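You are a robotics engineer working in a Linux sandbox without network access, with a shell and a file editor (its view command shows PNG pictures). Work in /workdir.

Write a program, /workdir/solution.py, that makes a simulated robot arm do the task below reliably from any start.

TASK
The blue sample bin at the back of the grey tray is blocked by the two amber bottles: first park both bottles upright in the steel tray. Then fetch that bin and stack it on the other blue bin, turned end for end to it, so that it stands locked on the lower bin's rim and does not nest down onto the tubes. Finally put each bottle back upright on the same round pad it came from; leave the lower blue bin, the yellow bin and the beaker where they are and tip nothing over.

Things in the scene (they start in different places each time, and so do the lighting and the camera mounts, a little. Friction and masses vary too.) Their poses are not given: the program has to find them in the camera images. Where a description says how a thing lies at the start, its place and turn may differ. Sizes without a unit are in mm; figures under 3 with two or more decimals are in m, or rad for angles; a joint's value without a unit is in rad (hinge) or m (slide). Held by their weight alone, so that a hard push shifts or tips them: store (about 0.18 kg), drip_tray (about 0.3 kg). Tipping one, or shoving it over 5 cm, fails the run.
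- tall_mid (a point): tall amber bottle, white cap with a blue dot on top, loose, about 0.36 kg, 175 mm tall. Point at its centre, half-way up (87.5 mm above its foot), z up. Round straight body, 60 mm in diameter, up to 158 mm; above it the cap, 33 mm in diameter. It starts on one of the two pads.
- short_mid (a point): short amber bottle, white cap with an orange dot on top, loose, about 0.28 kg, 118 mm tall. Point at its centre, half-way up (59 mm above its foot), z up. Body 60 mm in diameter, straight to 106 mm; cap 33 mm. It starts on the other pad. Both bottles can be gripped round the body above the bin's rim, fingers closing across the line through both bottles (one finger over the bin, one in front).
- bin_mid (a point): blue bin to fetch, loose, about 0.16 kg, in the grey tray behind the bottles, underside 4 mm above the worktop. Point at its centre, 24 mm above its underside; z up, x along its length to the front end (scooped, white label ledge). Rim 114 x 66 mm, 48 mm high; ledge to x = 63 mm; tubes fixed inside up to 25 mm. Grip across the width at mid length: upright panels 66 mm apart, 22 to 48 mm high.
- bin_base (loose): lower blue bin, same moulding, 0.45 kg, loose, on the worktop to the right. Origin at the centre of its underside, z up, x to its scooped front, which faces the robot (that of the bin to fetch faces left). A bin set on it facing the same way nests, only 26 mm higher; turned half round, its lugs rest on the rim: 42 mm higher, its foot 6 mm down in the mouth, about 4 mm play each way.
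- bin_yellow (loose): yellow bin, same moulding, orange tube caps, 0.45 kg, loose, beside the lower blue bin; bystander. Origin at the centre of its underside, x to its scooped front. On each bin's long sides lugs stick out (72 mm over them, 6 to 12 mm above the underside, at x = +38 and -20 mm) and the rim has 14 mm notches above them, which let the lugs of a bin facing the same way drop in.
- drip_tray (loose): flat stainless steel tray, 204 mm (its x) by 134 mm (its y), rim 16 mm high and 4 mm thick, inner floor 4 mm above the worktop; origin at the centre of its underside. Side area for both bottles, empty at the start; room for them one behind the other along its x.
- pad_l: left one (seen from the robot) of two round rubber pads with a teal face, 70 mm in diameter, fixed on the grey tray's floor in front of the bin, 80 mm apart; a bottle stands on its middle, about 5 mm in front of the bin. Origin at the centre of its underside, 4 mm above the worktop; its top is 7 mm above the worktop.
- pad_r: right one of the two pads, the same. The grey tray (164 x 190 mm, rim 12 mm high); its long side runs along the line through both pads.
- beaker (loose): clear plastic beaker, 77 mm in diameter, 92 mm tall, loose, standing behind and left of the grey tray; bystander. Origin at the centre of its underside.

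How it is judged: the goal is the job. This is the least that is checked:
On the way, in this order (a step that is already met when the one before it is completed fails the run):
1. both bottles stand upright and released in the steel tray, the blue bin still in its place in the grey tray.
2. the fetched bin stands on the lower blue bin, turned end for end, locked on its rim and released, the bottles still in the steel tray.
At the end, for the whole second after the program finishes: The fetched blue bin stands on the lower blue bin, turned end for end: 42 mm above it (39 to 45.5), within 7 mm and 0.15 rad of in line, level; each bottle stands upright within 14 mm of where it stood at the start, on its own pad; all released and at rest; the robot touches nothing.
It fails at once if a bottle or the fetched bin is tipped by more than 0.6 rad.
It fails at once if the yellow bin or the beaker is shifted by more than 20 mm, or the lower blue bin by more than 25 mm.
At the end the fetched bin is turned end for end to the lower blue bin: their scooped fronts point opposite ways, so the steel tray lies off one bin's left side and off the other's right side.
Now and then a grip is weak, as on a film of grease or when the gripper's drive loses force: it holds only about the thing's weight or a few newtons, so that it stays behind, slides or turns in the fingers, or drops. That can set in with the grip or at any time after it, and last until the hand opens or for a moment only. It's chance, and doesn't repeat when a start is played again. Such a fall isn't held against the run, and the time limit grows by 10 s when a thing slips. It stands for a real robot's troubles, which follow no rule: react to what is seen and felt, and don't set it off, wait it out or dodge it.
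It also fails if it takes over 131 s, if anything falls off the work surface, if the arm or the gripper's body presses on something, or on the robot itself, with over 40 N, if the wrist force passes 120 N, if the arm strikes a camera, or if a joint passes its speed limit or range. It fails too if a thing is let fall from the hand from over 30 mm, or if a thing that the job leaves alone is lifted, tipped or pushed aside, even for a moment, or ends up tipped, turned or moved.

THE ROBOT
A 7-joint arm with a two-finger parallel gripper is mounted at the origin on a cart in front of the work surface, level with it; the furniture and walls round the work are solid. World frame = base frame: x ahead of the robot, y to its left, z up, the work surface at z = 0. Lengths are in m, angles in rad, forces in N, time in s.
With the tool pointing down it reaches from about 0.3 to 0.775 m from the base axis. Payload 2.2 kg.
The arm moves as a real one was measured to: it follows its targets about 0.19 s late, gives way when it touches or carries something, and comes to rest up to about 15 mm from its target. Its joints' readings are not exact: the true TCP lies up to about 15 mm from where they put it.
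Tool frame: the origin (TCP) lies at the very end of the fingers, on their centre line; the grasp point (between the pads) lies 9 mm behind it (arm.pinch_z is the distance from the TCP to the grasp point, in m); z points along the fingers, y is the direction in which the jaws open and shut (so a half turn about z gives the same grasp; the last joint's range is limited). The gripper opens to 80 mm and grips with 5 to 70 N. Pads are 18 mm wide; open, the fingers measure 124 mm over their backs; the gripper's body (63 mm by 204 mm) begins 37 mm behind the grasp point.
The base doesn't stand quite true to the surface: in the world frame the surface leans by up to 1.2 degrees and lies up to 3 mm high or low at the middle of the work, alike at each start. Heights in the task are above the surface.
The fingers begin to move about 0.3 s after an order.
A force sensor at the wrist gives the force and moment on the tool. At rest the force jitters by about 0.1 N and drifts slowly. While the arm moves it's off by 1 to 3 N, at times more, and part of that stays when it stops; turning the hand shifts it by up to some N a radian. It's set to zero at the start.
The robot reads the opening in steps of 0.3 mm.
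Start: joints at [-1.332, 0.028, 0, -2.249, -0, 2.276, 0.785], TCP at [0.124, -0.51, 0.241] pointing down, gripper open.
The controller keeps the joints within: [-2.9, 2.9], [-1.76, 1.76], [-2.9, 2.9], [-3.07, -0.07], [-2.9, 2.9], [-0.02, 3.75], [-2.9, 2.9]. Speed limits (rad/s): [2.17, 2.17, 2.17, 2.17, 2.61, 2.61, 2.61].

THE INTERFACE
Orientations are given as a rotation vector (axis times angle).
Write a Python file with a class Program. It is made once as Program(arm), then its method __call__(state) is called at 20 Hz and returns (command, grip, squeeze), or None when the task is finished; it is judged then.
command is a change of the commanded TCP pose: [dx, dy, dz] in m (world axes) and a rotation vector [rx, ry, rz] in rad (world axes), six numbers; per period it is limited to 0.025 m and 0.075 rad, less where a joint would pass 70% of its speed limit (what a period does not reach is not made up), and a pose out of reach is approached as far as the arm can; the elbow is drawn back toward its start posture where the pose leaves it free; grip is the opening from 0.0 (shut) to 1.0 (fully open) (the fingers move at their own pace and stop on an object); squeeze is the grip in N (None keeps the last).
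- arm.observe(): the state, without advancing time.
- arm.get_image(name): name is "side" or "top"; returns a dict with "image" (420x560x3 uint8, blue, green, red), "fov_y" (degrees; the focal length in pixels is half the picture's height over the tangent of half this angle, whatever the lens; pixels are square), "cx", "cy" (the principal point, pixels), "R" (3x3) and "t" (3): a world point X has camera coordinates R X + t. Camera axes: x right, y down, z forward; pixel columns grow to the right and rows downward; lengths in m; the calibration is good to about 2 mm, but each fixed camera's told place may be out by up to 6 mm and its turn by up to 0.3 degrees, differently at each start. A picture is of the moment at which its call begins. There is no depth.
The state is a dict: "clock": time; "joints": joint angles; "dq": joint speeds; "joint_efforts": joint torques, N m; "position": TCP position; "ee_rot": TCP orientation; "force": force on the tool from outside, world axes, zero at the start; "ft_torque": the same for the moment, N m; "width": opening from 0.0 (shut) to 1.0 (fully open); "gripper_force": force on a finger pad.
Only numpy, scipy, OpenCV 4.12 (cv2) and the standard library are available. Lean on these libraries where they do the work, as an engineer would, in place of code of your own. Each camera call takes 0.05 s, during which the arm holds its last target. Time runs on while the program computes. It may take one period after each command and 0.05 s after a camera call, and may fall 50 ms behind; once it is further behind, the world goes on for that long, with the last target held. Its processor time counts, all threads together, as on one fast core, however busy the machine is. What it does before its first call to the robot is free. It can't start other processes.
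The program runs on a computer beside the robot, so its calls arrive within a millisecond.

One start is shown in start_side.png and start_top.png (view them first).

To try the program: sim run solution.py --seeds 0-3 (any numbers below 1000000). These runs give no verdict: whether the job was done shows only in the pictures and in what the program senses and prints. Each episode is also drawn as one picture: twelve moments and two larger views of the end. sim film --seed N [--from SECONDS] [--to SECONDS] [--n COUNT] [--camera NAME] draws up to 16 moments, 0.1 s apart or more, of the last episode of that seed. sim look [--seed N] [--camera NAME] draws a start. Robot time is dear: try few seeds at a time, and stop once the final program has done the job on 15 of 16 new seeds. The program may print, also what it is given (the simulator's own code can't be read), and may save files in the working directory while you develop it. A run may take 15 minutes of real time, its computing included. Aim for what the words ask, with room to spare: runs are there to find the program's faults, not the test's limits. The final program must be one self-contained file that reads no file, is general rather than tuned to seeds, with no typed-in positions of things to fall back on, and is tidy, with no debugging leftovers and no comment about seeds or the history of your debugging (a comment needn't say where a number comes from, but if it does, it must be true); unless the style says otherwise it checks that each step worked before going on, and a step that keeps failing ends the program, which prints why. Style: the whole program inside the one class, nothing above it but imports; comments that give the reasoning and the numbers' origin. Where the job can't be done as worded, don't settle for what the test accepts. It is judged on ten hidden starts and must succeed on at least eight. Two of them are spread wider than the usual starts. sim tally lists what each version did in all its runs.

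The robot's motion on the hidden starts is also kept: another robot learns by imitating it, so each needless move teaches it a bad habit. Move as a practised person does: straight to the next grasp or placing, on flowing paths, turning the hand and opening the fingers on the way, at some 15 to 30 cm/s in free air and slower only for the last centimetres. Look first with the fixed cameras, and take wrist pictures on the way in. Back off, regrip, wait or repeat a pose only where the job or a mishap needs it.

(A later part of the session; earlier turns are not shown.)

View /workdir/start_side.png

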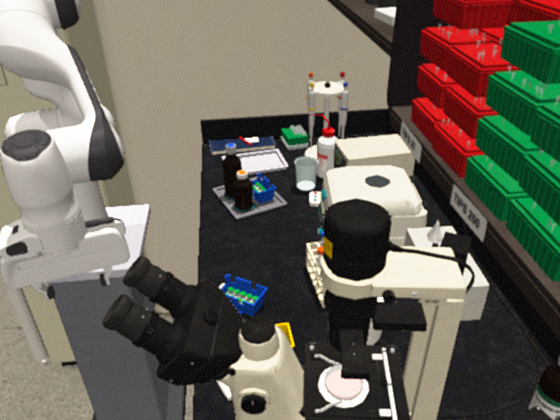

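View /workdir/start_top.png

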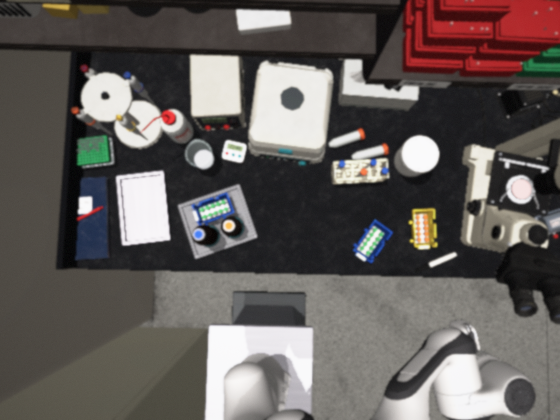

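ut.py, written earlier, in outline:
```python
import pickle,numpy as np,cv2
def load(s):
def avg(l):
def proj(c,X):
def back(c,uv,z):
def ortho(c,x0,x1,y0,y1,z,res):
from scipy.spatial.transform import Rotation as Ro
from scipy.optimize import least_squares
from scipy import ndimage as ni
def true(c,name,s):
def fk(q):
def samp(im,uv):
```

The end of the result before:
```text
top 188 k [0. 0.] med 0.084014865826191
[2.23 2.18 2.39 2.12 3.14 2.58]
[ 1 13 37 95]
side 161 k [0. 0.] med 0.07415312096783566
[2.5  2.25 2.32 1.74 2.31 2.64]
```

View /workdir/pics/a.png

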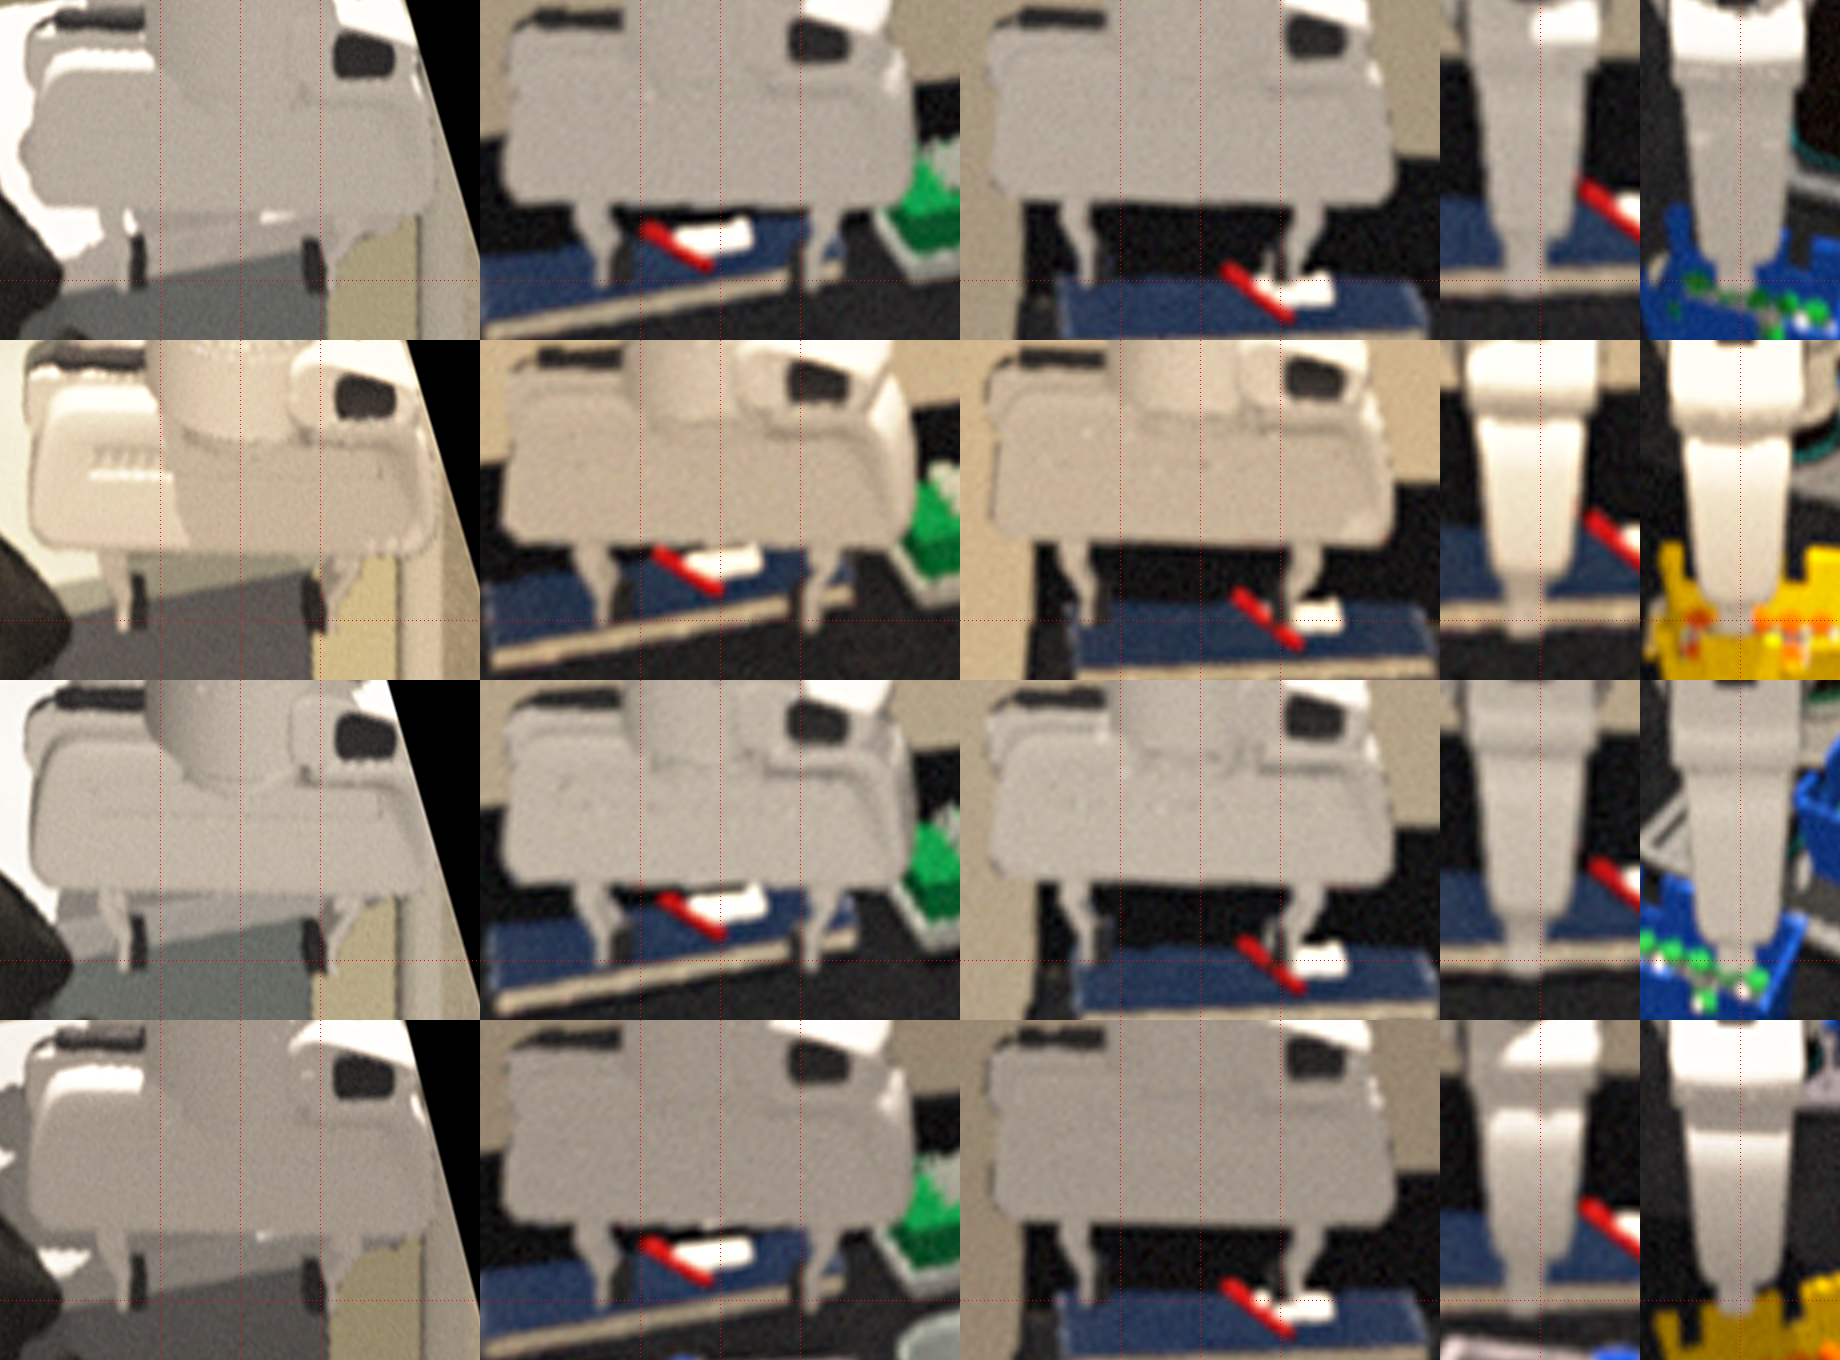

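```bash
cd /workdir; cat > per0.py <<'E'
from ut import *
def bins(c):
    im=c['image'];B,G,R=cv2.split(im)
    g=np.clip(G-np.maximum(R,B)-8,0,None); out=[]
    lab,n=ni.label(cv2.GaussianBlur(g,(0,0),2.5)>6)
    for i in range(1,n+1):
        v,u=np.nonzero(lab==i)
        if not 250<len(u)<900: continue
        P=np.array([back(c,x,.027) for x in zip(u,v)])[:,:2];w=g[v,u];m=w@P/w.sum()
        if not(.3<m[0]<.65 and -.5<m[1]<.35):continue
        e=np.linalg.eigh(np.cov(P.T,aweights=w))[1][:,1]; out.append([m,e])
    out.sort(key=lambda o:-o[0][1])
    r=[]
    for (m,e),d,z in zip(out,([0,1],[-1,0]),(.004,0)):
        e=e*np.sign(e@d); r.append(np.r_[back(c,proj(c,np.r_[m,.027]),z+.025)[:2],z,np.arctan2(e[1],e[0])])
    return r
if __name__=='__main__':
    T=[[],[],[]];S=[]
    for s in range(20):
        d=load(s);c=true(avg(d['top']),'top',s);b=bins(c);print(s,b[0]*[1e3,1e3,1e3,57.3],b[1]*[1e3,1e3,1e3,57.3])
        for k in(0,1):
            M=Ro.from_euler('z',b[k][3]).as_matrix()
            x,y=np.meshgrid(np.arange(-400,400)*.0002,np.arange(250,-250,-1)*.0002)
            T[k].append(samp(c['image'],proj(c,b[k][:3]+np.stack([x,y,x*0+.025],-1)@M.T)))
        c=true(avg(d['side']),'side',s)
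        if s in(1,6,9,16):
            u=proj(c,b[1][:3]+[0,0,.025]);A=np.float32([[11,0,400-11*u[0]],[0,11,250-11*u[1]]])
            w=cv2.warpAffine(c['image'],A,(800,500),flags=cv2.INTER_CUBIC)
            q=proj(c,b[1][:3]+np.array([[57,33,48],[57,-33,48],[-57,-33,48],[-57,33,48]])*1e-3@M.T)
            cv2.polylines(w,[(q*11+A[:,2]).astype(np.int32)],True,(0,0,255));S.append(w)
    o=[np.mean(t,0) for t in T[:2]]
    for t in o: t[::50,::4]=(0,0,255);t[::4,::50]=(0,0,255)
    cv2.imwrite('pics/a.png',np.clip(np.vstack([np.hstack(o),np.hstack(S[:2]),np.hstack(S[2:])]),0,255).astype(np.uint8))
E
python3 per0.py
```

View /workdir/pics/a.png

```text
0 [573.89 -25.84   4.    71.62] [ 430.04 -210.4     0.    160.16]
1 [540.24   6.85   4.    71.54] [ 484.12 -326.04    0.   -152.23]
2 [512.27 -68.44   4.    59.24] [ 394.95 -199.57    0.    156.88]
3 [531.05  98.33   4.    86.16] [ 513.87 -368.75    0.    158.23]
4 [566.12 -64.37   4.    79.57] [ 512.64 -336.06    0.    165.19]
5 [496.39  27.11   4.    93.09] [ 423.82 -266.37    0.   -166.45]
6 [550.59  96.08   4.    96.51] [ 433.81 -237.93    0.    156.89]
7 [496.74 164.44   4.    97.88] [ 509.79 -298.31    0.    149.64]
8 [497.61  65.68   4.    85.63] [ 520.38 -104.23    0.   -173.97]
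9 [508.98 121.97   4.    99.37] [ 463.02 -223.03    0.    173.69]
10 [526.83  21.31   4.    83.92] [ 400.35 -270.96    0.    155.52]
11 [526.12 139.01   4.   100.34] [ 374.21 -261.35    0.    177.  ]
12 [496.89  -7.09   4.    86.69] [ 380.79 -299.11    0.    157.15]
13 [530.66   7.94   4.    80.11] [ 435.41 -307.47    0.    170.85]
14 [499.71  24.87   4.    98.5 ] [ 452.44 -410.61    0.    171.05]
15 [572.12  21.73   4.    90.59] [ 412.22 -167.57    0.   -165.35]
16 [553.51 113.51   4.   107.26] [ 471.23 -256.63    0.    169.49]
17 [573.82  70.14   4.    92.55] [ 471.67 -298.5     0.    152.23]
18 [520.19 112.09   4.    97.22] [ 381.13 -338.58    0.    140.69]
19 [541.44 -47.66   4.    48.62] [ 423.95 -373.23    0.    168.39]
```

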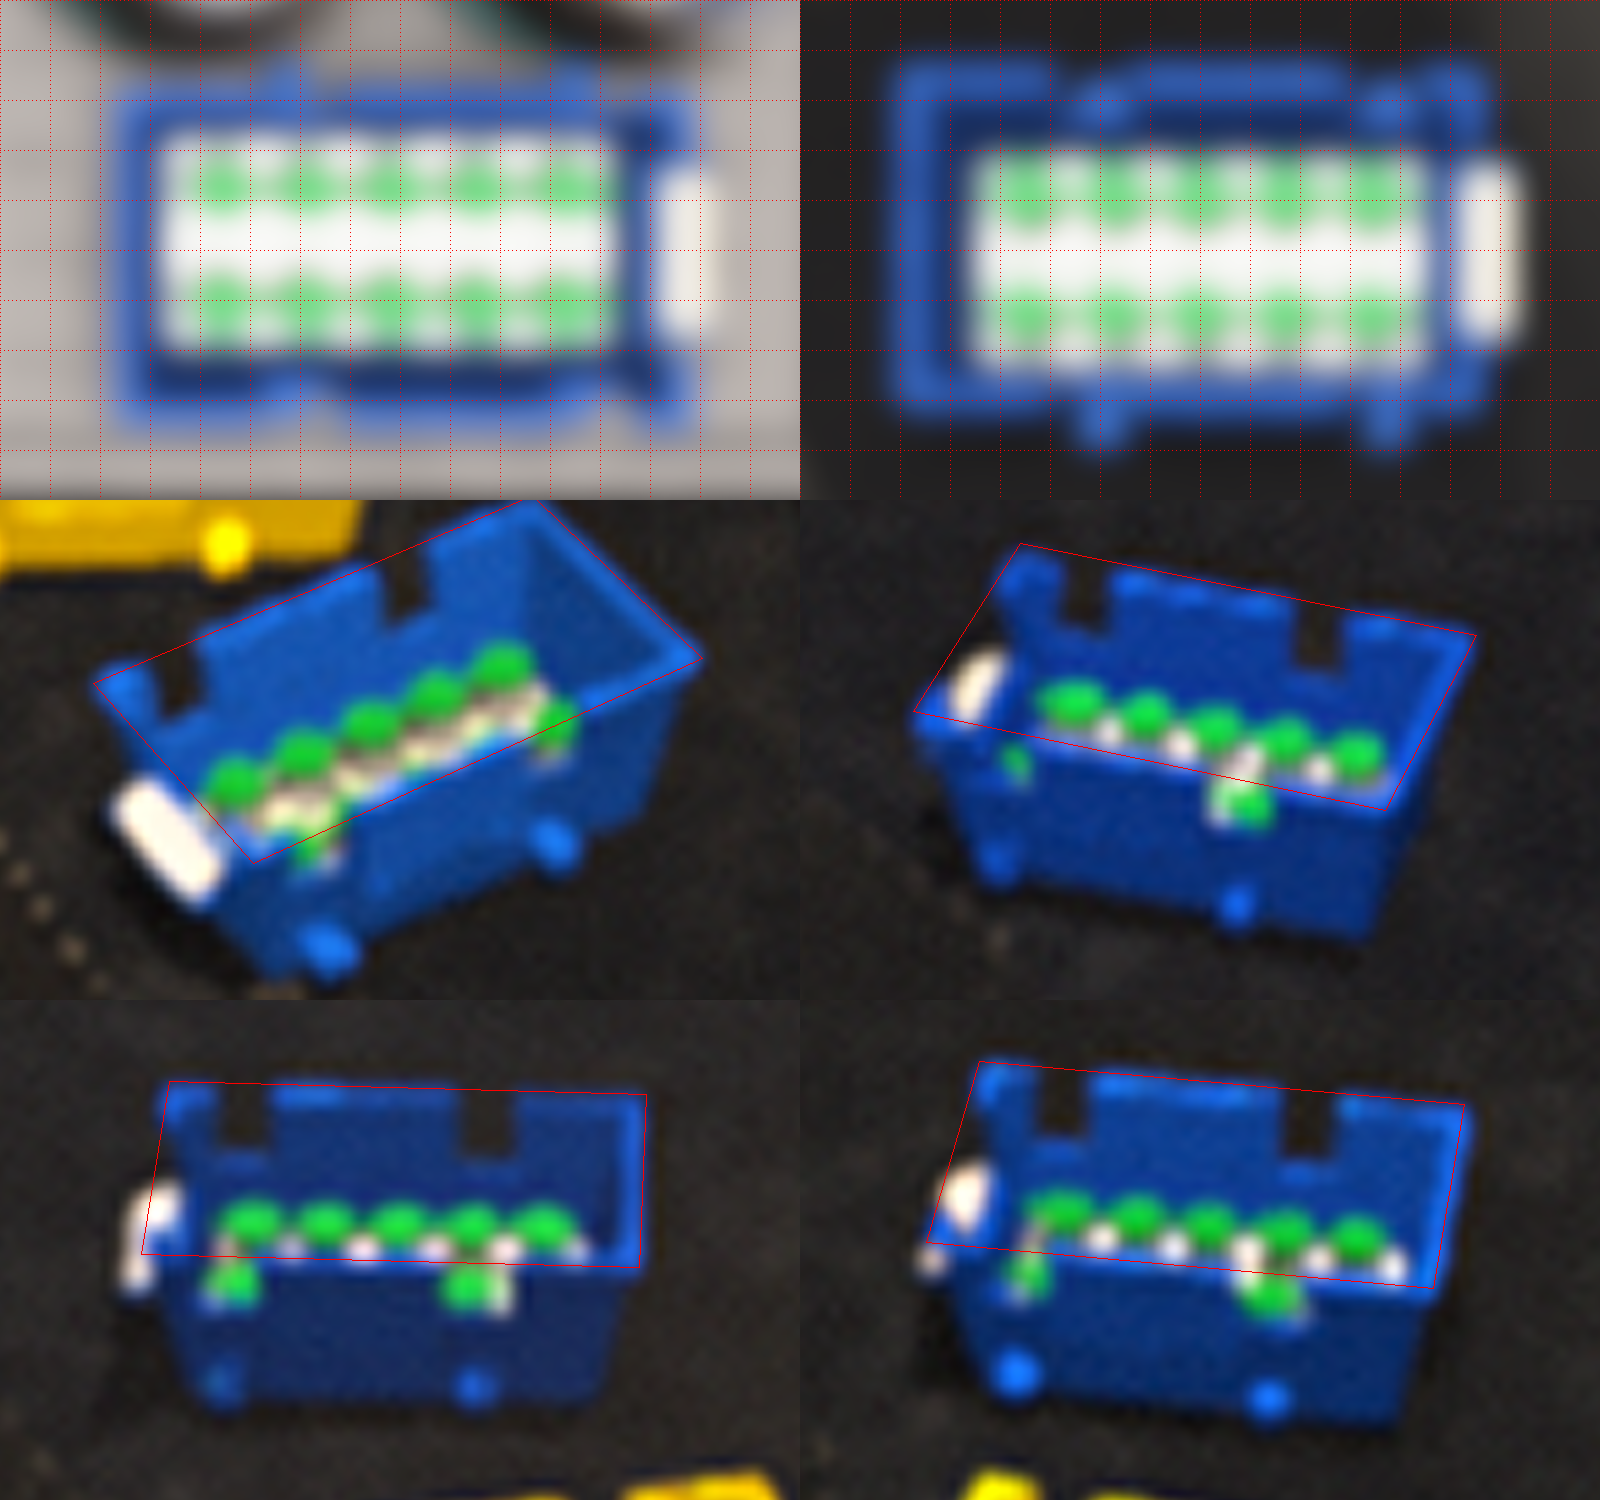

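```bash
cd /workdir; cat > exp2.py <<'E'
import numpy as np, pickle
from scipy.spatial.transform import Rotation as Ro
from scipy import ndimage
class Program:
    def __init__(s, arm):
        s.arm=arm; s.g=None; s.log=[]; s.pics=[]; s.touch=[]
    def snap(s,tag):
        for c in('top','side'):
            st=s.arm.observe(); s.pics.append((tag,c,st,s.arm.get_image(c)))
    def step(s,ref,gain=1):
        t=s.st['clock']; H=np.array(s.hist[-20:])
        s.model=np.array([np.interp(t-np.array([.1,.17,.22,.35]),H[:,0],H[:,i]).mean() for i in range(1,5)])
        e=np.r_[s.model[:3]-s.st['position'],(Ro.from_euler('xz',[np.pi,s.model[3]])*Ro.from_rotvec(s.st['ee_rot']).inv()).as_rotvec()]
        d=ref-s.ref; u=np.r_[d[:3],0,0,d[3]]+gain*(.15*e+.5*(e-s.e)); s.e=e; s.ref=ref.copy()
        s.hist.append(np.r_[t,ref]); s.log.append((s.st,ref.copy(),e,u))
        return u,0.,20
    def glide(s,legs,guard=None):
        P=[s.ref];T=[0]
        for p,v in legs:
            p=np.array(p,float);T.append(T[-1]+max(np.linalg.norm((p-P[-1])[:3])/v,abs(p-P[-1])[3]/1.1,1e-3));P.append(p)
        t=np.arange(-.2,T[-1]+.3,.05);w=np.hanning(13)
        Q=ndimage.convolve1d(np.array([np.interp(t,T,c) for c in np.array(P).T]).T,w/w.sum(),axis=0,mode='nearest')
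        f0=s.st['force']
        for q in Q:
            if guard is not None and (s.st['force']-f0)@guard>4:
                s.touch.append(s.st);print('touch',s.st['position'].round(4),s.st['force'].round(1))
                yield s.step(s.model,0)
                for i in range(8): yield s.step(s.ref,0)
                print('   ',s.st['position'].round(4),s.st['force'].round(1))
                return
            yield s.step(q)
    def hold(s,n=8):
        for i in range(n): yield s.step(s.ref)
        s.snap('s')
    def at(s,x,y,z,yaw):
        yield from s.glide([([x,y,z,yaw],.25)]); yield from s.hold()
    def tap(s,x,y,yaw):
        yield from s.at(x,y,.03,yaw)
        yield from s.glide([([x,y,-.015,yaw],.015)],np.array([0,0,1]))
        yield from s.at(x,y,.10,yaw)
    def run(s):
        M=Ro.from_rotvec(s.st['ee_rot']).as_matrix(); s.ref=np.r_[s.st['position'],np.arctan2(M[1,0],M[0,0])]
        s.hist=[np.r_[-1,s.ref],np.r_[0,s.ref]];s.e=np.zeros(6)
        s.snap('s'); left=abs(s.pics[0][3]['t'][0]+.0658)<1e-4; h=np.pi/2
        yield from s.at(.36,-.3,.27,0)
        if left:
            yield from s.at(.38,-.3,.2,h)
            yield from s.at(.37,.12,.27,h)
            yield from s.tap(.37,.12,h)
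            yield from s.at(.37,.12,.1,0)
            yield from s.at(.38,.39,.1,h)
            yield from s.tap(.38,.39,h)
            yield from s.at(.4,.3,.1,-h)
            yield from s.at(.55,.33,.1,0)
            yield from s.tap(.55,.33,0)
            yield from s.at(.52,.2,.25,h)
        else:
            yield from s.at(.5,-.36,.16,h)
            yield from s.at(.5,-.26,.16,h)
            yield from s.tap(.48,-.26,h)
            yield from s.at(.38,-.15,.1,h)
            yield from s.tap(.38,-.15,h)
            yield from s.at(.58,-.1,.1,0)
            yield from s.tap(.58,-.1,0)
            yield from s.at(.5,-.1,.1,-h)
            yield from s.at(.5,-.1,.1,h)
            for y,z in((-.07,.035),(-.07,.065)):
                yield from s.at(.53,y,z,h)
                yield from s.glide([([.6,y,z,h],.015)],np.array([-1,0,0]))
                yield from s.at(.53,y,z,h)
        pickle.dump((s.log,s.pics,s.touch),open('/workdir/data/e2_%d.pkl'%(0 if left else 18),'wb'))
    def __call__(s, st):
        s.st=st
        if s.g is None: s.g=s.run()
        return next(s.g,None)
E
sim run exp2.py --seeds 0; sim run exp2.py --seeds 18
python3 - <<'E'
from ut import *
log,pics,touch=pickle.load(open('data/e2_0.pkl','rb'))
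for st,r,e,u in log[:330:3]: print('%.2f'%st['clock'],r,(e*1000).round(1),st['force'].round(1),st['gripper_force'])
o=[]
for s in(0,18):
  for _,c,st,im in pickle.load(open(f'data/e2_{s}.pkl','rb'))[1][3::2]:
    im=true(im,c,s);u=proj(im,st['position']);A=np.float32([[5,0,110-5*u[0]],[0,5,150-5*u[1]]])
    w=cv2.warpAffine(im['image'],A,(220,220),flags=cv2.INTER_CUBIC);cv2.circle(w,(110,150),2,(0,0,255),-1);cv2.putText(w,str(len(o)),(3,15),0,.5,(0,255,255));o.append(w)
while len(o)%8:o.append(o[0]*0)
cv2.imwrite('pics/a.png',np.vstack([np.hstack(o[i:i+8]) for i in range(0,len(o),8)]))
E
```

View /workdir/pics/a.png

```text
seed 0: ran (39.8 s)
  peaks (forces smoothed over 0.04 s; joint_speed as a share of its limit): {'wrist_N': 11.86, 'joint_speed': 0.49}
  printed:
    touch [ 0.37    0.1202 -0.0013] [-4.4 -3.8  7.5]
        [ 0.3701  0.1203 -0.0013] [-5.9 -4.1 10.5]
    touch [ 0.38    0.3899 -0.002 ] [-2.3 -3.7  5.3]
        [ 0.3801  0.39   -0.002 ] [-3.1 -4.8  6. ]
    touch [0.5485 0.3291 0.0128] [-2.9 -1.6  4.3]
        [0.5496 0.3298 0.0127] [-2.9 -1.8  4.3]
seed 0 drawn, picture: /workdir/pics/film_25_0.png
1 run
seed 18: ran (46.3 s)
  peaks (forces smoothed over 0.04 s; joint_speed as a share of its limit): {'wrist_N': 8.88, 'joint_speed': 0.5}
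  printed:
    touch [ 0.4797 -0.2598  0.0036] [-1.3  0.4  4.4]
        [ 0.4796 -0.2598  0.0036] [-2.   0.9  6.5]
    touch [ 0.3798 -0.1498  0.0011] [-5.1  1.9 12.4]
        [ 0.3798 -0.1498  0.0012] [-3.2  1.2  7.6]
    touch [ 0.5794 -0.1001  0.0035] [-5.   0.3  9.3]
        [ 0.5795 -0.1002  0.0036] [-2.3 -0.3  4.2]
    touch [ 0.5665 -0.0699  0.0344] [-3.1 -0.5  0.8]
        [ 0.5664 -0.07    0.0341] [-2.7 -0.6  0.8]
    touch [ 0.5648 -0.0701  0.0646] [-3.2 -0.7  1.3]
        [ 0.5647 -0.0701  0.0647] [-3.5 -0.4  1.2]
seed 18 drawn, picture: /workdir/pics/film_26_18.png
1 run
0.00 [ 0.12 -0.51  0.24 -1.33] [ 0.   0.   0.   1.7  0.4 -0. ] [0. 0. 0.] 0.0
0.25 [ 0.13 -0.51  0.24 -1.31] [0.3 0.3 0.  1.7 0.4 1.6] [-0.1 -0.2  0.1] 0.0
0.40 [ 0.14 -0.49  0.24 -1.22] [ 1.9  2.6  0.4  1.7  0.5 13.7] [-0.8 -0.1  0.4] 0.0
0.55 [ 0.17 -0.47  0.25 -1.07] [ 2.9  8.5  2.4 -0.4  0.2 23.3] [-1.4 -0.8 -0.8] 0.0
0.70 [ 0.2  -0.44  0.25 -0.91] [-0.6 10.6  5.  -4.7 -1.6 19.9] [-1.6 -0.9 -0.4] 0.0
0.85 [ 0.23 -0.42  0.25 -0.75] [-6.3  6.2  3.4 -0.9 -4.5 10.7] [ 0.1 -1.  -0.1] 0.0
1.00 [ 0.25 -0.39  0.26 -0.6 ] [-5.8  1.  -0.7  9.9 -6.2  4.2] [-0.1  0.4 -0.5] 0.0
1.15 [ 0.28 -0.37  0.26 -0.44] [-0.  -1.5 -2.5 11.3 -3.2  4. ] [-0.7  0.2  0.1] 0.0
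1.30 [ 0.31 -0.34  0.26 -0.28] [ 3.2 -1.3 -1.6  7.3 -0.5  4.8] [-2.5 -0.4 -0.1] 0.0
1.45 [ 0.34 -0.32  0.27 -0.13] [ 1.5 -1.3  0.5  4.5 -0.3  2.9] [-1.3 -1.4 -0. ] 0.0
1.60 [ 0.35 -0.31  0.27 -0.03] [-0.1 -4.1  2.9  3.5 -1.8 -2.3] [-0.9  0.7 -0.3] 0.0
1.75 [ 0.36 -0.3   0.27 -0.  ] [ -1.4  -6.8   1.8   4.3  -2.4 -11.5] [-0.4  0.8 -0.6] 0.0
1.90 [ 0.36 -0.3   0.27  0.  ] [ -1.6  -5.9  -1.4   6.   -0.3 -16. ] [-0.6 -0.   0.1] 0.0
2.05 [ 0.36 -0.3   0.27  0.  ] [  0.9  -2.3  -2.8   6.1   1.4 -13.1] [-1.  -0.6 -0.3] 0.0
2.20 [ 0.36 -0.3   0.27  0.  ] [ 3.4  0.4 -2.6  3.8  2.2 -8.4] [-2.  -0.8 -0.2] 0.0
2.45 [ 0.36 -0.3   0.27  0.  ] [  1.7  -1.7  -0.6  -1.2   0.9 -13.4] [-1.7 -0.3 -0.4] 0.0
2.60 [ 0.36 -0.3   0.27  0.05] [  0.7  -2.3  -0.4  -2.6   1.  -11.9] [-1.5 -0.6 -0.1] 0.0
2.75 [ 0.36 -0.3   0.26  0.17] [ 0.8 -1.6 -1.7 -4.2  2.2 11.7] [-1.7 -0.6 -0.2] 0.0
2.90 [ 0.36 -0.3   0.26  0.33] [  1.3  -2.4  -3.  -10.2  -0.3  24.5] [-1.2 -1.2  0.4] 0.0
3.05 [ 0.37 -0.3   0.25  0.49] [  1.9  -4.2  -3.2 -18.8  -6.7  23.5] [-1.6 -1.2  0.4] 0.0
3.20 [ 0.37 -0.3   0.24  0.66] [  0.1  -2.2  -2.6 -12.6  -5.3  18.6] [-1.9 -1.6  0.1] 0.0
3.35 [ 0.37 -0.3   0.23  0.82] [-1.4  0.2 -1.2 -7.2 -3.1 12.9] [-1.8 -2.2  0.2] 0.0
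3.50 [ 0.37 -0.3   0.23  0.99] [-2.   1.2 -0.5 -6.5 -2.6  8.2] [-1.2 -1.4 -0.5] 0.0
3.65 [ 0.37 -0.3   0.22  1.15] [-1.8  1.1 -0.6 -4.7 -1.   5.2] [-1.8 -1.9 -0.4] 0.0
3.80 [ 0.38 -0.3   0.21  1.32] [-1.   0.2 -0.6 -2.7  0.9  3.4] [-1.1 -2.3  0.2] 0.0
3.95 [ 0.38 -0.3   0.2   1.47] [-0.2 -0.3 -0.6 -1.9  2.2  1.8] [-1.3 -1.8 -0.3] 0.0
4.10 [ 0.38 -0.3   0.2   1.55] [ 0.1 -0.3 -0.1 -2.1  2.6 -3.5] [-0.9 -2.7 -0.1] 0.0
4.25 [ 0.38 -0.3   0.2   1.57] [  0.1  -0.2   1.4  -2.9   1.7 -12.4] [-0.6 -2.8  0.1] 0.0
4.40 [ 0.38 -0.3   0.2   1.57] [  0.2  -0.3   2.5  -3.2  -0.4 -16.8] [-1.3 -2.4 -0.4] 0.0
4.55 [ 0.38 -0.3   0.2   1.57] [  0.1  -0.4   2.1  -1.9  -1.  -15.9] [-0.8 -2.3 -0. ] 0.0
4.70 [ 0.38 -0.3   0.2   1.57] [  0.1  -0.3   2.1  -1.4  -0.7 -15.6] [-1.  -2.3 -0. ] 0.0
4.95 [ 0.38 -0.3   0.2   1.57] [  0.5   0.5   2.1  -1.5  -0.7 -14. ] [-0.8 -2.4 -0.2] 0.0
5.10 [ 0.38 -0.28  0.2   1.57] [  0.2   2.    2.4  -1.5  -0.7 -14.9] [-1.3 -2.7 -0.4] 0.0
5.25 [ 0.38 -0.25  0.21  1.57] [ -2.8   8.7   3.5  -0.6   0.2 -15.8] [-1.  -4.4 -0.1] 0.0
5.40 [ 0.38 -0.21  0.21  1.57] [ -7.3  13.3   5.2   1.4  -0.5 -11.6] [-1.3 -3.5 -1.3] 0.0
5.55 [ 0.38 -0.18  0.22  1.57] [-10.8   7.3   4.8   9.2  -1.2 -14.6] [-0.4 -2.5  0.7] 0.0
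5.70 [ 0.38 -0.14  0.23  1.57] [ -8.1  -1.8   1.1   9.8  -2.8 -14.6] [-0.5 -2.   0.3] 0.0
5.85 [ 0.38 -0.1   0.23  1.57] [-1.4 -2.6 -2.6  8.5 -0.1 -8.4] [-0.8 -2.4 -0. ] 0.0
6.00 [ 0.37 -0.07  0.24  1.57] [ 2.7  1.  -2.8  6.8  4.  -1.9] [-0.4 -2.2  0.6] 0.0
6.15 [ 0.37 -0.03  0.25  1.57] [ 2.1  1.  -0.9  3.8  3.4 -0.3] [-1.1 -2.5  0.3] 0.0
6.30 [0.37 0.01 0.25 1.57] [ 0.1 -1.6  0.1  1.8  0.8 -1.4] [-1.5 -3.1 -0.1] 0.0
6.45 [0.37 0.05 0.26 1.57] [ 0.  -2.3 -0.1  1.5  1.2 -1.2] [-0.8 -2.  -0.3] 0.0
6.60 [0.37 0.08 0.26 1.57] [ 2.4 -0.5  0.6  2.7  4.7  0.3] [-1.2 -3.  -0.2] 0.0
6.75 [0.37 0.11 0.27 1.57] [4.5 0.6 1.  4.5 8.3 1.1] [-1.  -2.6  0.1] 0.0
6.90 [0.37 0.12 0.27 1.57] [ 4.8 -1.7 -2.1  6.3 13.8  0.4] [-1.4 -1.8  1.3] 0.0
7.05 [0.37 0.12 0.27 1.57] [ 4.4 -4.8 -5.4  3.6 17.5  0.5] [-1.  -1.9  0.8] 0.0
7.20 [0.37 0.12 0.27 1.57] [ 3.5 -4.6 -3.1 -4.   9.4  3.6] [-1.  -1.6  0. ] 0.0
7.35 [0.37 0.12 0.27 1.57] [  2.1  -1.3   0.7 -14.1  -5.2  10.8] [-0.5 -2.6  0. ] 0.0
7.50 [0.37 0.12 0.27 1.57] [  0.4   0.6   1.7 -12.9 -10.2   7.2] [-0.5 -2.9 -0.2] 0.0
7.75 [0.37 0.12 0.26 1.57] [ 0.3 -2.5 -0.4 -5.6 -6.2  0.4] [-0.9 -2.  -0.3] 0.0
7.90 [0.37 0.12 0.24 1.57] [ 0.3 -2.2 -4.5 -3.6 -6.6  1.2] [-0.7 -2.   0.4] 0.0
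8.05 [0.37 0.12 0.21 1.57] [ -0.4  -0.3 -11.6  -2.4  -6.8   3.3] [-0.8 -2.   1.1] 0.0
8.20 [0.37 0.12 0.17 1.57] [ -1.9   0.9 -11.   -0.4   8.    3.8] [-1.3 -2.1  1.2] 0.0
8.35 [0.37 0.12 0.13 1.57] [ 1.   2.  -3.4  4.5  6.5  1.7] [-1.7 -3.5  0.2] 0.0
8.50 [0.37 0.12 0.1  1.57] [ 2.8  1.8 -0.3  6.6 -1.3 -0.8] [-1.  -2.2 -0.4] 0.0
8.65 [0.37 0.12 0.06 1.57] [ 0.9  1.3 -2.8  6.2  0.6 -1.6] [-0.6 -3.6 -0.5] 0.0
8.80 [0.37 0.12 0.04 1.57] [ 1.6  2.2 -3.2  4.3  2.7 -0.4] [-0.4 -2.3 -0.4] 0.0
8.95 [0.37 0.12 0.03 1.57] [ 3.4  1.6  2.6 -1.3 -7.8  2.2] [-2.3 -3.2 -1.1] 0.0
9.10 [0.37 0.12 0.03 1.57] [  2.4  -0.4  10.7  -2.3 -19.4   2.1] [-1.3 -2.5 -1.3] 0.0
9.25 [0.37 0.12 0.03 1.57] [ -1.2  -2.2  11.8   0.1 -17.6   0. ] [-0.8 -2.4  0.2] 0.0
9.40 [0.37 0.12 0.03 1.57] [-4.3 -3.   8.4  0.7 -8.1 -2.2] [-1.1 -2.5  0. ] 0.0
9.65 [0.37 0.12 0.03 1.57] [-5.  -1.7  3.1  0.9  1.7 -0.9] [-0.8 -3.   0.1] 0.0
9.80 [0.37 0.12 0.03 1.57] [-2.7 -0.9  2.1  1.8  1.2 -1. ] [-0.9 -2.5 -0.1] 0.0
9.95 [0.37 0.12 0.03 1.57] [-1.1 -0.6  1.8  2.6 -0.5 -1.8] [-0.9 -2.5  0.3] 0.0
10.10 [0.37 0.12 0.03 1.57] [-0.7 -0.4  0.8  3.1 -1.5  0.3] [-0.9 -2.6  0.2] 0.0
10.25 [0.37 0.12 0.02 1.57] [-0.4 -0.2 -0.9  3.5 -1.6  3.6] [-1.  -2.5  0.3] 0.0
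10.40 [0.37 0.12 0.02 1.57] [ 0.1 -0.1 -2.9  2.7  1.1  5.5] [-0.9 -2.4  0.1] 0.0
10.55 [0.37 0.12 0.02 1.57] [ 0.8 -0.1 -4.5  1.9  3.3  5.9] [-0.7 -2.3  0.2] 0.0
10.70 [0.37 0.12 0.02 1.57] [ 1.6  0.2 -4.   0.7  3.   3.9] [-0.3 -2.5  0.4] 0.0
10.85 [0.37 0.12 0.01 1.57] [ 3.   0.8 -2.  -0.5  0.9  2.5] [-1.1 -2.5 -0.1] 0.0
11.00 [0.37 0.12 0.01 1.57] [ 3.6  1.1 -0.7 -0.7 -0.9  1.8] [-0.7 -2.4 -0.5] 0.0
11.15 [0.37 0.12 0.01 1.57] [ 1.9  0.5 -0.7 -0.5 -0.5  1.2] [-1.1 -2.5 -0.4] 0.0
11.30 [0.37 0.12 0.01 1.57] [ 0.3 -0.2 -1.  -0.6  0.4  0.7] [-1.1 -2.6  0. ] 0.0
11.45 [0.37 0.12 0.01 1.57] [ 0.2 -0.2 -0.6 -0.7  0.1  0.4] [-1.  -2.4 -0.4] 0.0
11.60 [0.37 0.12 0.   1.57] [ 0.6  0.1 -0.1 -0.8 -0.7  0.4] [-1.1 -2.4 -0. ] 0.0
11.75 [0.37 0.12 0.   1.57] [ 0.5  0.1  0.1 -0.7 -0.8  0.3] [-0.7 -2.8  0.1] 0.0
11.90 [ 0.37  0.12 -0.    1.57] [ 0.1 -0.1 -0.1 -0.7 -0.4  0.2] [-0.4 -2.6 -0.2] 0.0
12.05 [ 0.37  0.12 -0.    1.57] [-0.  -0.2 -0.2 -0.7 -0.2  0.1] [-0.9 -2.4 -0.3] 0.0
12.20 [ 0.37  0.12 -0.    1.57] [-0.  -0.2 -1.6 -0.6  0.5  0.2] [-4.7 -3.7  9. ] 4.527980520942947
12.35 [ 0.37  0.12 -0.    1.57] [-0.1 -0.3 -0.8 -0.4  0.5  0.4] [-5.5 -4.   9.8] 4.9890546679785075
12.50 [ 0.37  0.12 -0.    1.57] [-0.1 -0.3 -0.1 -0.6  0.4  0.4] [-6.  -4.1 10.5] 5.2055838177375335
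12.65 [ 0.37  0.12 -0.    1.57] [-0.1 -0.3 -0.1 -0.7  0.3  0.5] [-6.  -4.  10.5] 5.222354656755215
12.80 [0.37 0.12 0.01 1.57] [-0.1 -0.3  0.7 -0.8  0.3  0.4] [-5.8 -3.8  9.1] 4.532115846377565
12.95 [0.37 0.12 0.04 1.57] [-0.6 -0.3  7.4 -1.4  1.4  0. ] [-1.1 -2.6 -0.5] 0.0
13.10 [0.37 0.12 0.07 1.57] [-5.2 -0.7 19.  -1.7  8.   0.2] [-0.9 -2.3 -2. ] 0.0
13.25 [0.37 0.12 0.09 1.57] [-10.7  -3.4  18.9   4.5  -4.6   1. ] [-0.6 -2.1 -1.4] 0.0
13.40 [0.37 0.12 0.1  1.57] [-13.4  -5.3  -0.9   3.1  -0.8   0.1] [ 0.3 -1.8  0.9] 0.0
13.55 [0.37 0.12 0.1  1.57] [ -5.6  -1.8 -17.2  -2.7  19.8  -0.8] [-0.7 -2.1  2.1] 0.0
13.70 [0.37 0.12 0.1  1.57] [  8.9   3.3 -12.9   1.4  10.2  -1.3] [-1.6 -2.9 -0.2] 0.0
13.85 [0.37 0.12 0.1  1.57] [13.6  4.6 -4.9  6.2 -8.4 -1.3] [-1.7 -2.5 -0.1] 0.0
14.10 [0.37 0.12 0.1  1.57] [ 3.4  0.8 -1.4  2.6 -4.6 -1.1] [-0.9 -2.1  0.5] 0.0
14.25 [0.37 0.12 0.1  1.52] [ 0.7 -0.2 -0.9  1.6 -4.4 -4. ] [-0.7 -2.3  0.2] 0.0
14.40 [0.37 0.12 0.1  1.4 ] [  0.7   0.3  -0.7  -0.1  -5.4 -23.5] [-0.7 -2.8 -0.2] 0.0
14.55 [0.37 0.12 0.1  1.24] [ -0.3   1.4  -0.9  -1.2  -3.2 -30.3] [-1.  -2.5 -0.2] 0.0
14.70 [0.37 0.12 0.1  1.08] [ -0.8   1.4  -0.9  -1.9  -0.9 -21.6] [-1.1 -2.3 -0.2] 0.0
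14.85 [0.37 0.12 0.1  0.91] [ -0.6   0.6  -0.6  -2.   -0.7 -14.1] [-1.6 -2.2 -0.4] 0.0
15.00 [0.37 0.12 0.1  0.75] [-0.1 -0.4 -0.2 -1.9 -1.2 -8.4] [-1.8 -2.1 -0.3] 0.0
15.15 [0.37 0.12 0.1  0.58] [ 0.  -0.6 -0.  -1.7 -1.5 -3.5] [-2.3 -1.4 -0.2] 0.0
15.30 [0.37 0.12 0.1  0.42] [-0.1 -0.3 -0.  -1.3 -1.4 -0.6] [-1.7 -1.7 -0.2] 0.0
15.45 [0.37 0.12 0.1  0.25] [-0.2 -0.  -0.   0.4 -0.9 -0.2] [-1.3 -0.9  0.3] 0.0
15.60 [0.37 0.12 0.1  0.1 ] [-0.1 -0.1  0.   1.5 -0.6  0. ] [-1.2 -1.6  0.2] 0.0
15.75 [0.37 0.12 0.1  0.02] [ 0.  -0.3  0.1  2.  -0.8  4.7] [-1.  -1.1 -0.2] 0.0
15.90 [0.37 0.12 0.1  0.  ] [ 0.1 -0.3  0.2  2.1 -0.9 13.1] [-1.4 -0.6 -0.2] 0.0
16.05 [0.37 0.12 0.1  0.  ] [-0.  -0.   0.2  2.1 -0.9 16.6] [-1.6 -0.8 -0.1] 0.0
16.20 [0.37 0.12 0.1  0.  ] [-0.1  0.3  0.2  2.1 -0.9 15. ] [-1.5 -0.7 -0.2] 0.0
16.35 [0.37 0.12 0.1  0.  ] [-0.1  0.3  0.2  2.1 -0.9 14.5] [-1.5 -0.6  0. ] 0.0
16.60 [0.37 0.12 0.1  0.01] [ 0.1 -0.1  0.2  2.1 -0.9 13.8] [-1.5 -0.7  0.1] 0.0
16.75 [0.37 0.13 0.1  0.08] [ 0.3  0.7  0.2  2.1 -0.9 20.1] [-1.6 -0.6 -0.1] 0.0
16.90 [0.37 0.16 0.1  0.22] [ 1.9  4.8  0.1  2.  -0.5 29.6] [-0.8 -1.6 -0. ] 0.0
17.05 [0.37 0.19 0.1  0.38] [ 3.4  7.1 -1.1 -0.5  4.8 28.4] [-1.3 -2.4  0.3] 0.0
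```

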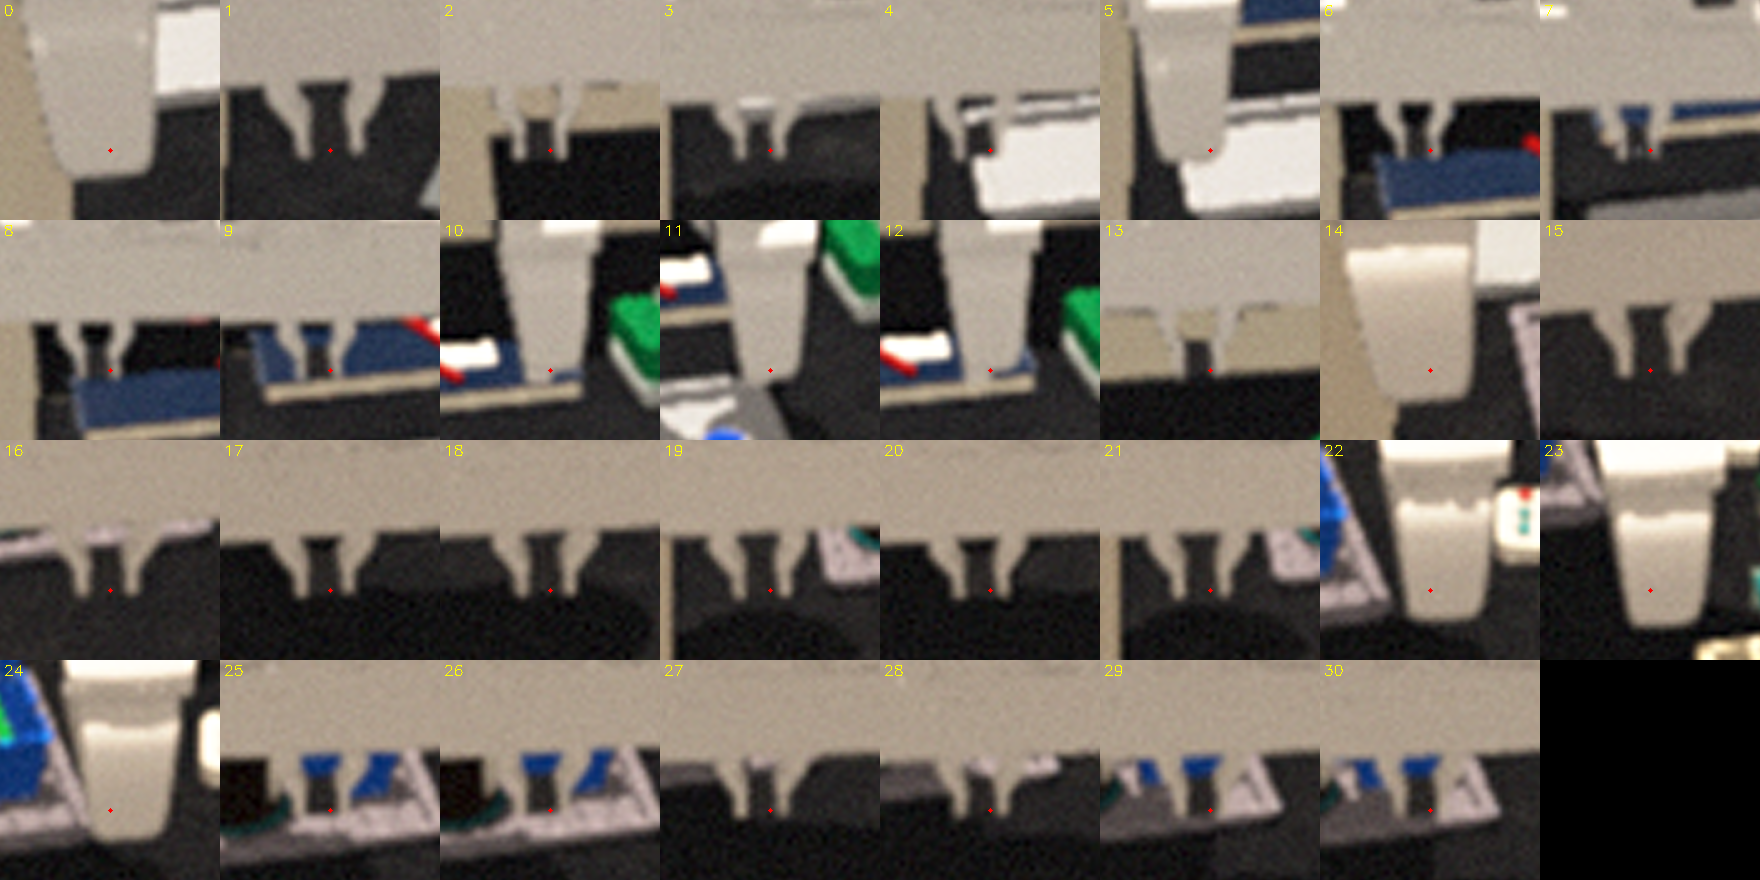

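```bash
cd /workdir; cat > cal.py <<'E'
from ut import *
obs=[];k=0;touch=[]
good={1,2,3,6,8,9,13,15,16,17,18,19,20,21,27,28}
def ring(c,st):
    # light centre of the dark ring on joint 6's axis
    T=fk(st['joints'])[5]; g=cv2.cvtColor(c['image'],cv2.COLOR_BGR2GRAY).astype(np.float32)
    o=-c['R'].T@c['t']; sg=np.sign(T[:3,2]@(o-T[:3,3])); v=(o-T[:3,3]);v/=np.linalg.norm(v)
    if abs(v@T[:3,2])<.6: return
    a,b=np.meshgrid(*[np.arange(-.07,.07,.001)]*2); P=T[:3,3]+np.stack([a+.01,b,a*0+sg*.044],-1)@T[:3,:3].T
    U=proj(c,P)
    if U.min()<0:return
    w=samp(g,U); ctr=np.median(w[65:75,65:75]); lab,n=ni.label(w>(ctr+np.percentile(w,8))/2); m=lab==lab[70,70]
    if 1000<m.sum()<3000: return U[m].mean(0)
for f,s in(('e2_0',0),('e2_18',18),('e1_0',0),('e1_1',1),('e1_2',2),('e1_3',3)):
    D=pickle.load(open(f'data/{f}.pkl','rb'))
    if f[1]=='2': touch+=D[2][:3]
    for i,(tag,c,st,im) in enumerate(D[1]):
        if tag!='s':continue
        im=true(im,c,s)
        if c=='top': obs.append(('cap',im,st,proj(im,cap(im,st)[0])));continue
        u=ring(im,st)
        if u is not None: obs.append(('ring',im,st,u))
        if f[1]=='2' and i>1:
            if k in good:
                M=Ro.from_rotvec(st['ee_rot']).as_matrix(); g=cv2.cvtColor(im['image'],cv2.COLOR_BGR2GRAY).astype(np.float32)
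                a,b=np.meshgrid(np.arange(-.025,.025,.0001),np.arange(-.012,-.002,.001)); e=M[:,1]*np.sign(M[0,1]); p=st['position']-.005*e
                w=ni.gaussian_filter1d(samp(g,proj(im,p+a[...,None]*e+b[...,None]*M[:,2])).mean(0),15)
                y=(a[0,w[:250].argmax()]+a[0,250+w[250:].argmax()])/2
                obs.append(('tip',im,st,proj(im,p+y*e-.007*M[:,2])))
            k+=1
def res(x,pr=0):
    r=[];o={'cap':[],'ring':[],'tip':[]}
    for kind,c,st,u in obs:
        T=fk(st['joints']+x[:7]); e=x[7:13] if kind=='cap' else x[13:19]
        X={'cap':T[6]@[0,0,x[19]-.07,1],'ring':T[5]@np.r_[x[20:23],1],'tip':T[6]@[0,0,.2122,1]}[kind][:3]
        X=X+np.cross(e[:3],X+c['R'].T@c['t'])+e[3:]
        d=(proj(c,X)-u)*([1,0] if kind=='tip' else 1);o[kind].append(d);r+=list(d/.15)
    tr=[]
    for st,h in zip(touch,[0,0,.016,0,0,0]):
        X=fk(st['joints']+x[:7])[6]@[0,0,.2192,1]; tr.append((X[2]-h-x[23]-x[24]*(X[0]-.47)-x[25]*X[1])/.0003)
    if pr: print({k:(len(v),np.std(v,0)) for k,v in o.items()},np.array(tr)*.3)
    return np.r_[r,tr,x[:7]/.02,x[7:19]/np.tile([.0006]*3+[.001]*3,2)]
f=least_squares(res,np.zeros(26),loss='soft_l1',x_scale=.001);res(f.x,1)
sd=np.sqrt(np.diag(np.linalg.inv(f.jac.T@f.jac)))
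for a,b in((0,7),(7,19),(19,23),(23,26)): print(f.x[a:b]*1e3,'+-',sd[a:b]*1e3)
for st in touch: print(st['position'],((fk(st['joints']+f.x[:7])[6]@[0,0,.2192,1])[:3]-st['position'])*1e3)
E
python3 cal.py
cat > idn.py <<'E'
from ut import *
from scipy.signal import savgol_filter as sg
for delay in(0,1,2):
  A=[];Y=[]
  for n,s in enumerate((0,18)):
    log=pickle.load(open(f'data/e2_{s}.pkl','rb'))[0]
    t=np.array([l[0]['clock'] for l in log]);tt=np.arange(t[1],t[-1],.05)
    I=lambda V:np.array([np.interp(tt,t,v) for v in np.array(V).T]).T
    p=I([l[0]['position'] for l in log]);q=I([l[0]['joints'] for l in log]);F=I([l[0]['force'] for l in log])
    c=(np.cumsum([l[3][:3] for l in log],0)+log[0][0]['position'])[np.searchsorted(t,tt-.05*delay-.01).clip(1)-1]
    dq=sg(q,5,3,1,.05,axis=0);a=sg(p,7,3,2,.05,axis=0)
    for i in range(len(tt)):
        if F[i,2]>2.5:continue
        T=fk(q[i]);J=np.array([np.cross(k[:3,2],p[i]-k[:3,3]) for k in T]).T[:,:6]
        A.append(np.c_[J*dq[i,:6],J*np.tanh(dq[i,:6]/.01),np.diag(a[i]),np.eye(3)]);Y.append(c[i]-p[i])
  A=np.vstack(A);Y=np.concatenate(Y);x=np.linalg.lstsq(A,Y,rcond=None)[0]
  print(delay,x[:6],x[6:12]*1e3,x[12:]*1e3,(Y-A@x).reshape(-1,3).std(0)*1e3)
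print(q[::40])
E
python3 idn.py
```

```text
{'cap': (77, array([0.19, 0.21])), 'ring': (54, array([0.06, 0.06])), 'tip': (16, array([0.11, 0.  ]))} [-0.04  0.61 -2.78  0.04 -0.27  0.36]
[-2.24  2.51 10.06 -6.83 33.2   1.37  0.  ] +- [ 1.42  0.58  1.4   0.74  2.71  2.4  20.  ]
[ 0.42  0.16  0.15  0.2   1.12  0.38  0.18 -0.14  0.6  -0.93 -0.71  0.79] +- [0.47 0.44 0.57 0.47 0.53 1.06 0.39 0.48 0.69 0.94 0.76 1.34]
[-2.15 12.77 -1.43 51.04] +- [1.18 0.44 1.5  0.25]
[-1.82  4.02 -8.78] +- [0.41 3.4  1.3 ]
[ 0.37  0.12 -0.  ] [-4.68  0.34 -2.09]
[ 0.38  0.39 -0.  ] [-6.64  0.61 -3.07]
[0.55 0.33 0.01] [-6.94  3.92 -4.02]
[ 0.48 -0.26  0.  ] [-1.25  6.57 -3.17]
[ 0.38 -0.15  0.  ] [-3.54  3.57 -2.32]
[ 0.58 -0.1   0.  ] [-3.18  6.43 -3.71]
0 [0.16 0.21 0.15 0.22 0.18 0.29] [ 2.92  6.39  1.91  5.1  17.21  3.62] [22.46 21.95 24.26 -1.56  0.65  0.39] [4.05 2.4  4.11]
1 [0.12 0.18 0.11 0.18 0.08 0.25] [ 2.25  5.55  1.54  4.97 17.48  5.59] [14.9  14.09 15.77 -1.67  0.53  0.43] [3.44 1.84 3.28]
2 [0.08 0.14 0.07 0.14 0.   0.2 ] [ 1.9   5.13  1.34  5.02 16.6   7.11] [ 8.07  7.42  7.89 -1.73  0.44  0.46] [3.13 1.6  3.05]
[[-1.33  0.03  0.   -2.25  0.    2.28  0.79]
 [-0.89 -0.19  0.19 -2.41  0.04  2.23  0.05]
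 [-0.78  0.36  0.16 -2.   -0.08  2.35 -1.24]
 [-0.61  0.24  0.13 -2.19 -0.06  2.43 -1.22]
 [-0.55  0.52  0.04 -2.2  -0.06  2.73 -1.24]
 [-0.53  0.58  0.03 -2.19 -0.05  2.77 -1.25]
 [-0.52  0.34  0.03 -2.25 -0.02  2.58 -1.27]
 [-0.42  0.13  0.05 -2.71 -0.01  2.85 -1.16]
 [-0.38  0.32  0.   -2.67 -0.01  2.99 -1.15]
 [-0.38  0.38  0.   -2.64 -0.01  3.03 -1.15]
 [-0.24  0.22 -0.02 -2.45  0.02  2.68 -0.37]
 [-0.08  0.5  -0.09 -2.07  0.09  2.56  0.57]
 [-0.12  0.61 -0.05 -2.05  0.06  2.65  0.56]
 [-0.13  0.58 -0.03 -2.03  0.04  2.62  0.59]
 [-0.04  0.34 -0.14 -2.25  0.08  2.58  1.47]
 [-0.1   0.27 -0.09 -2.37  0.06  2.64  1.7 ]
 [-0.41  0.28  0.2  -2.37 -0.11  2.64 -0.39]
 [-0.27  0.51  0.12 -2.24 -0.13  2.73 -0.83]
 [-0.21  0.51  0.08 -2.2  -0.09  2.71 -0.85]
 [-0.17  0.55  0.05 -2.12 -0.05  2.66 -0.87]
 [-0.17  0.4   0.03 -2.27 -0.03  2.68 -0.89]
 [-0.15  0.44  0.03 -2.2  -0.02  2.65 -0.9 ]
 [-0.14  0.48  0.02 -2.14 -0.02  2.61 -0.9 ]]
```

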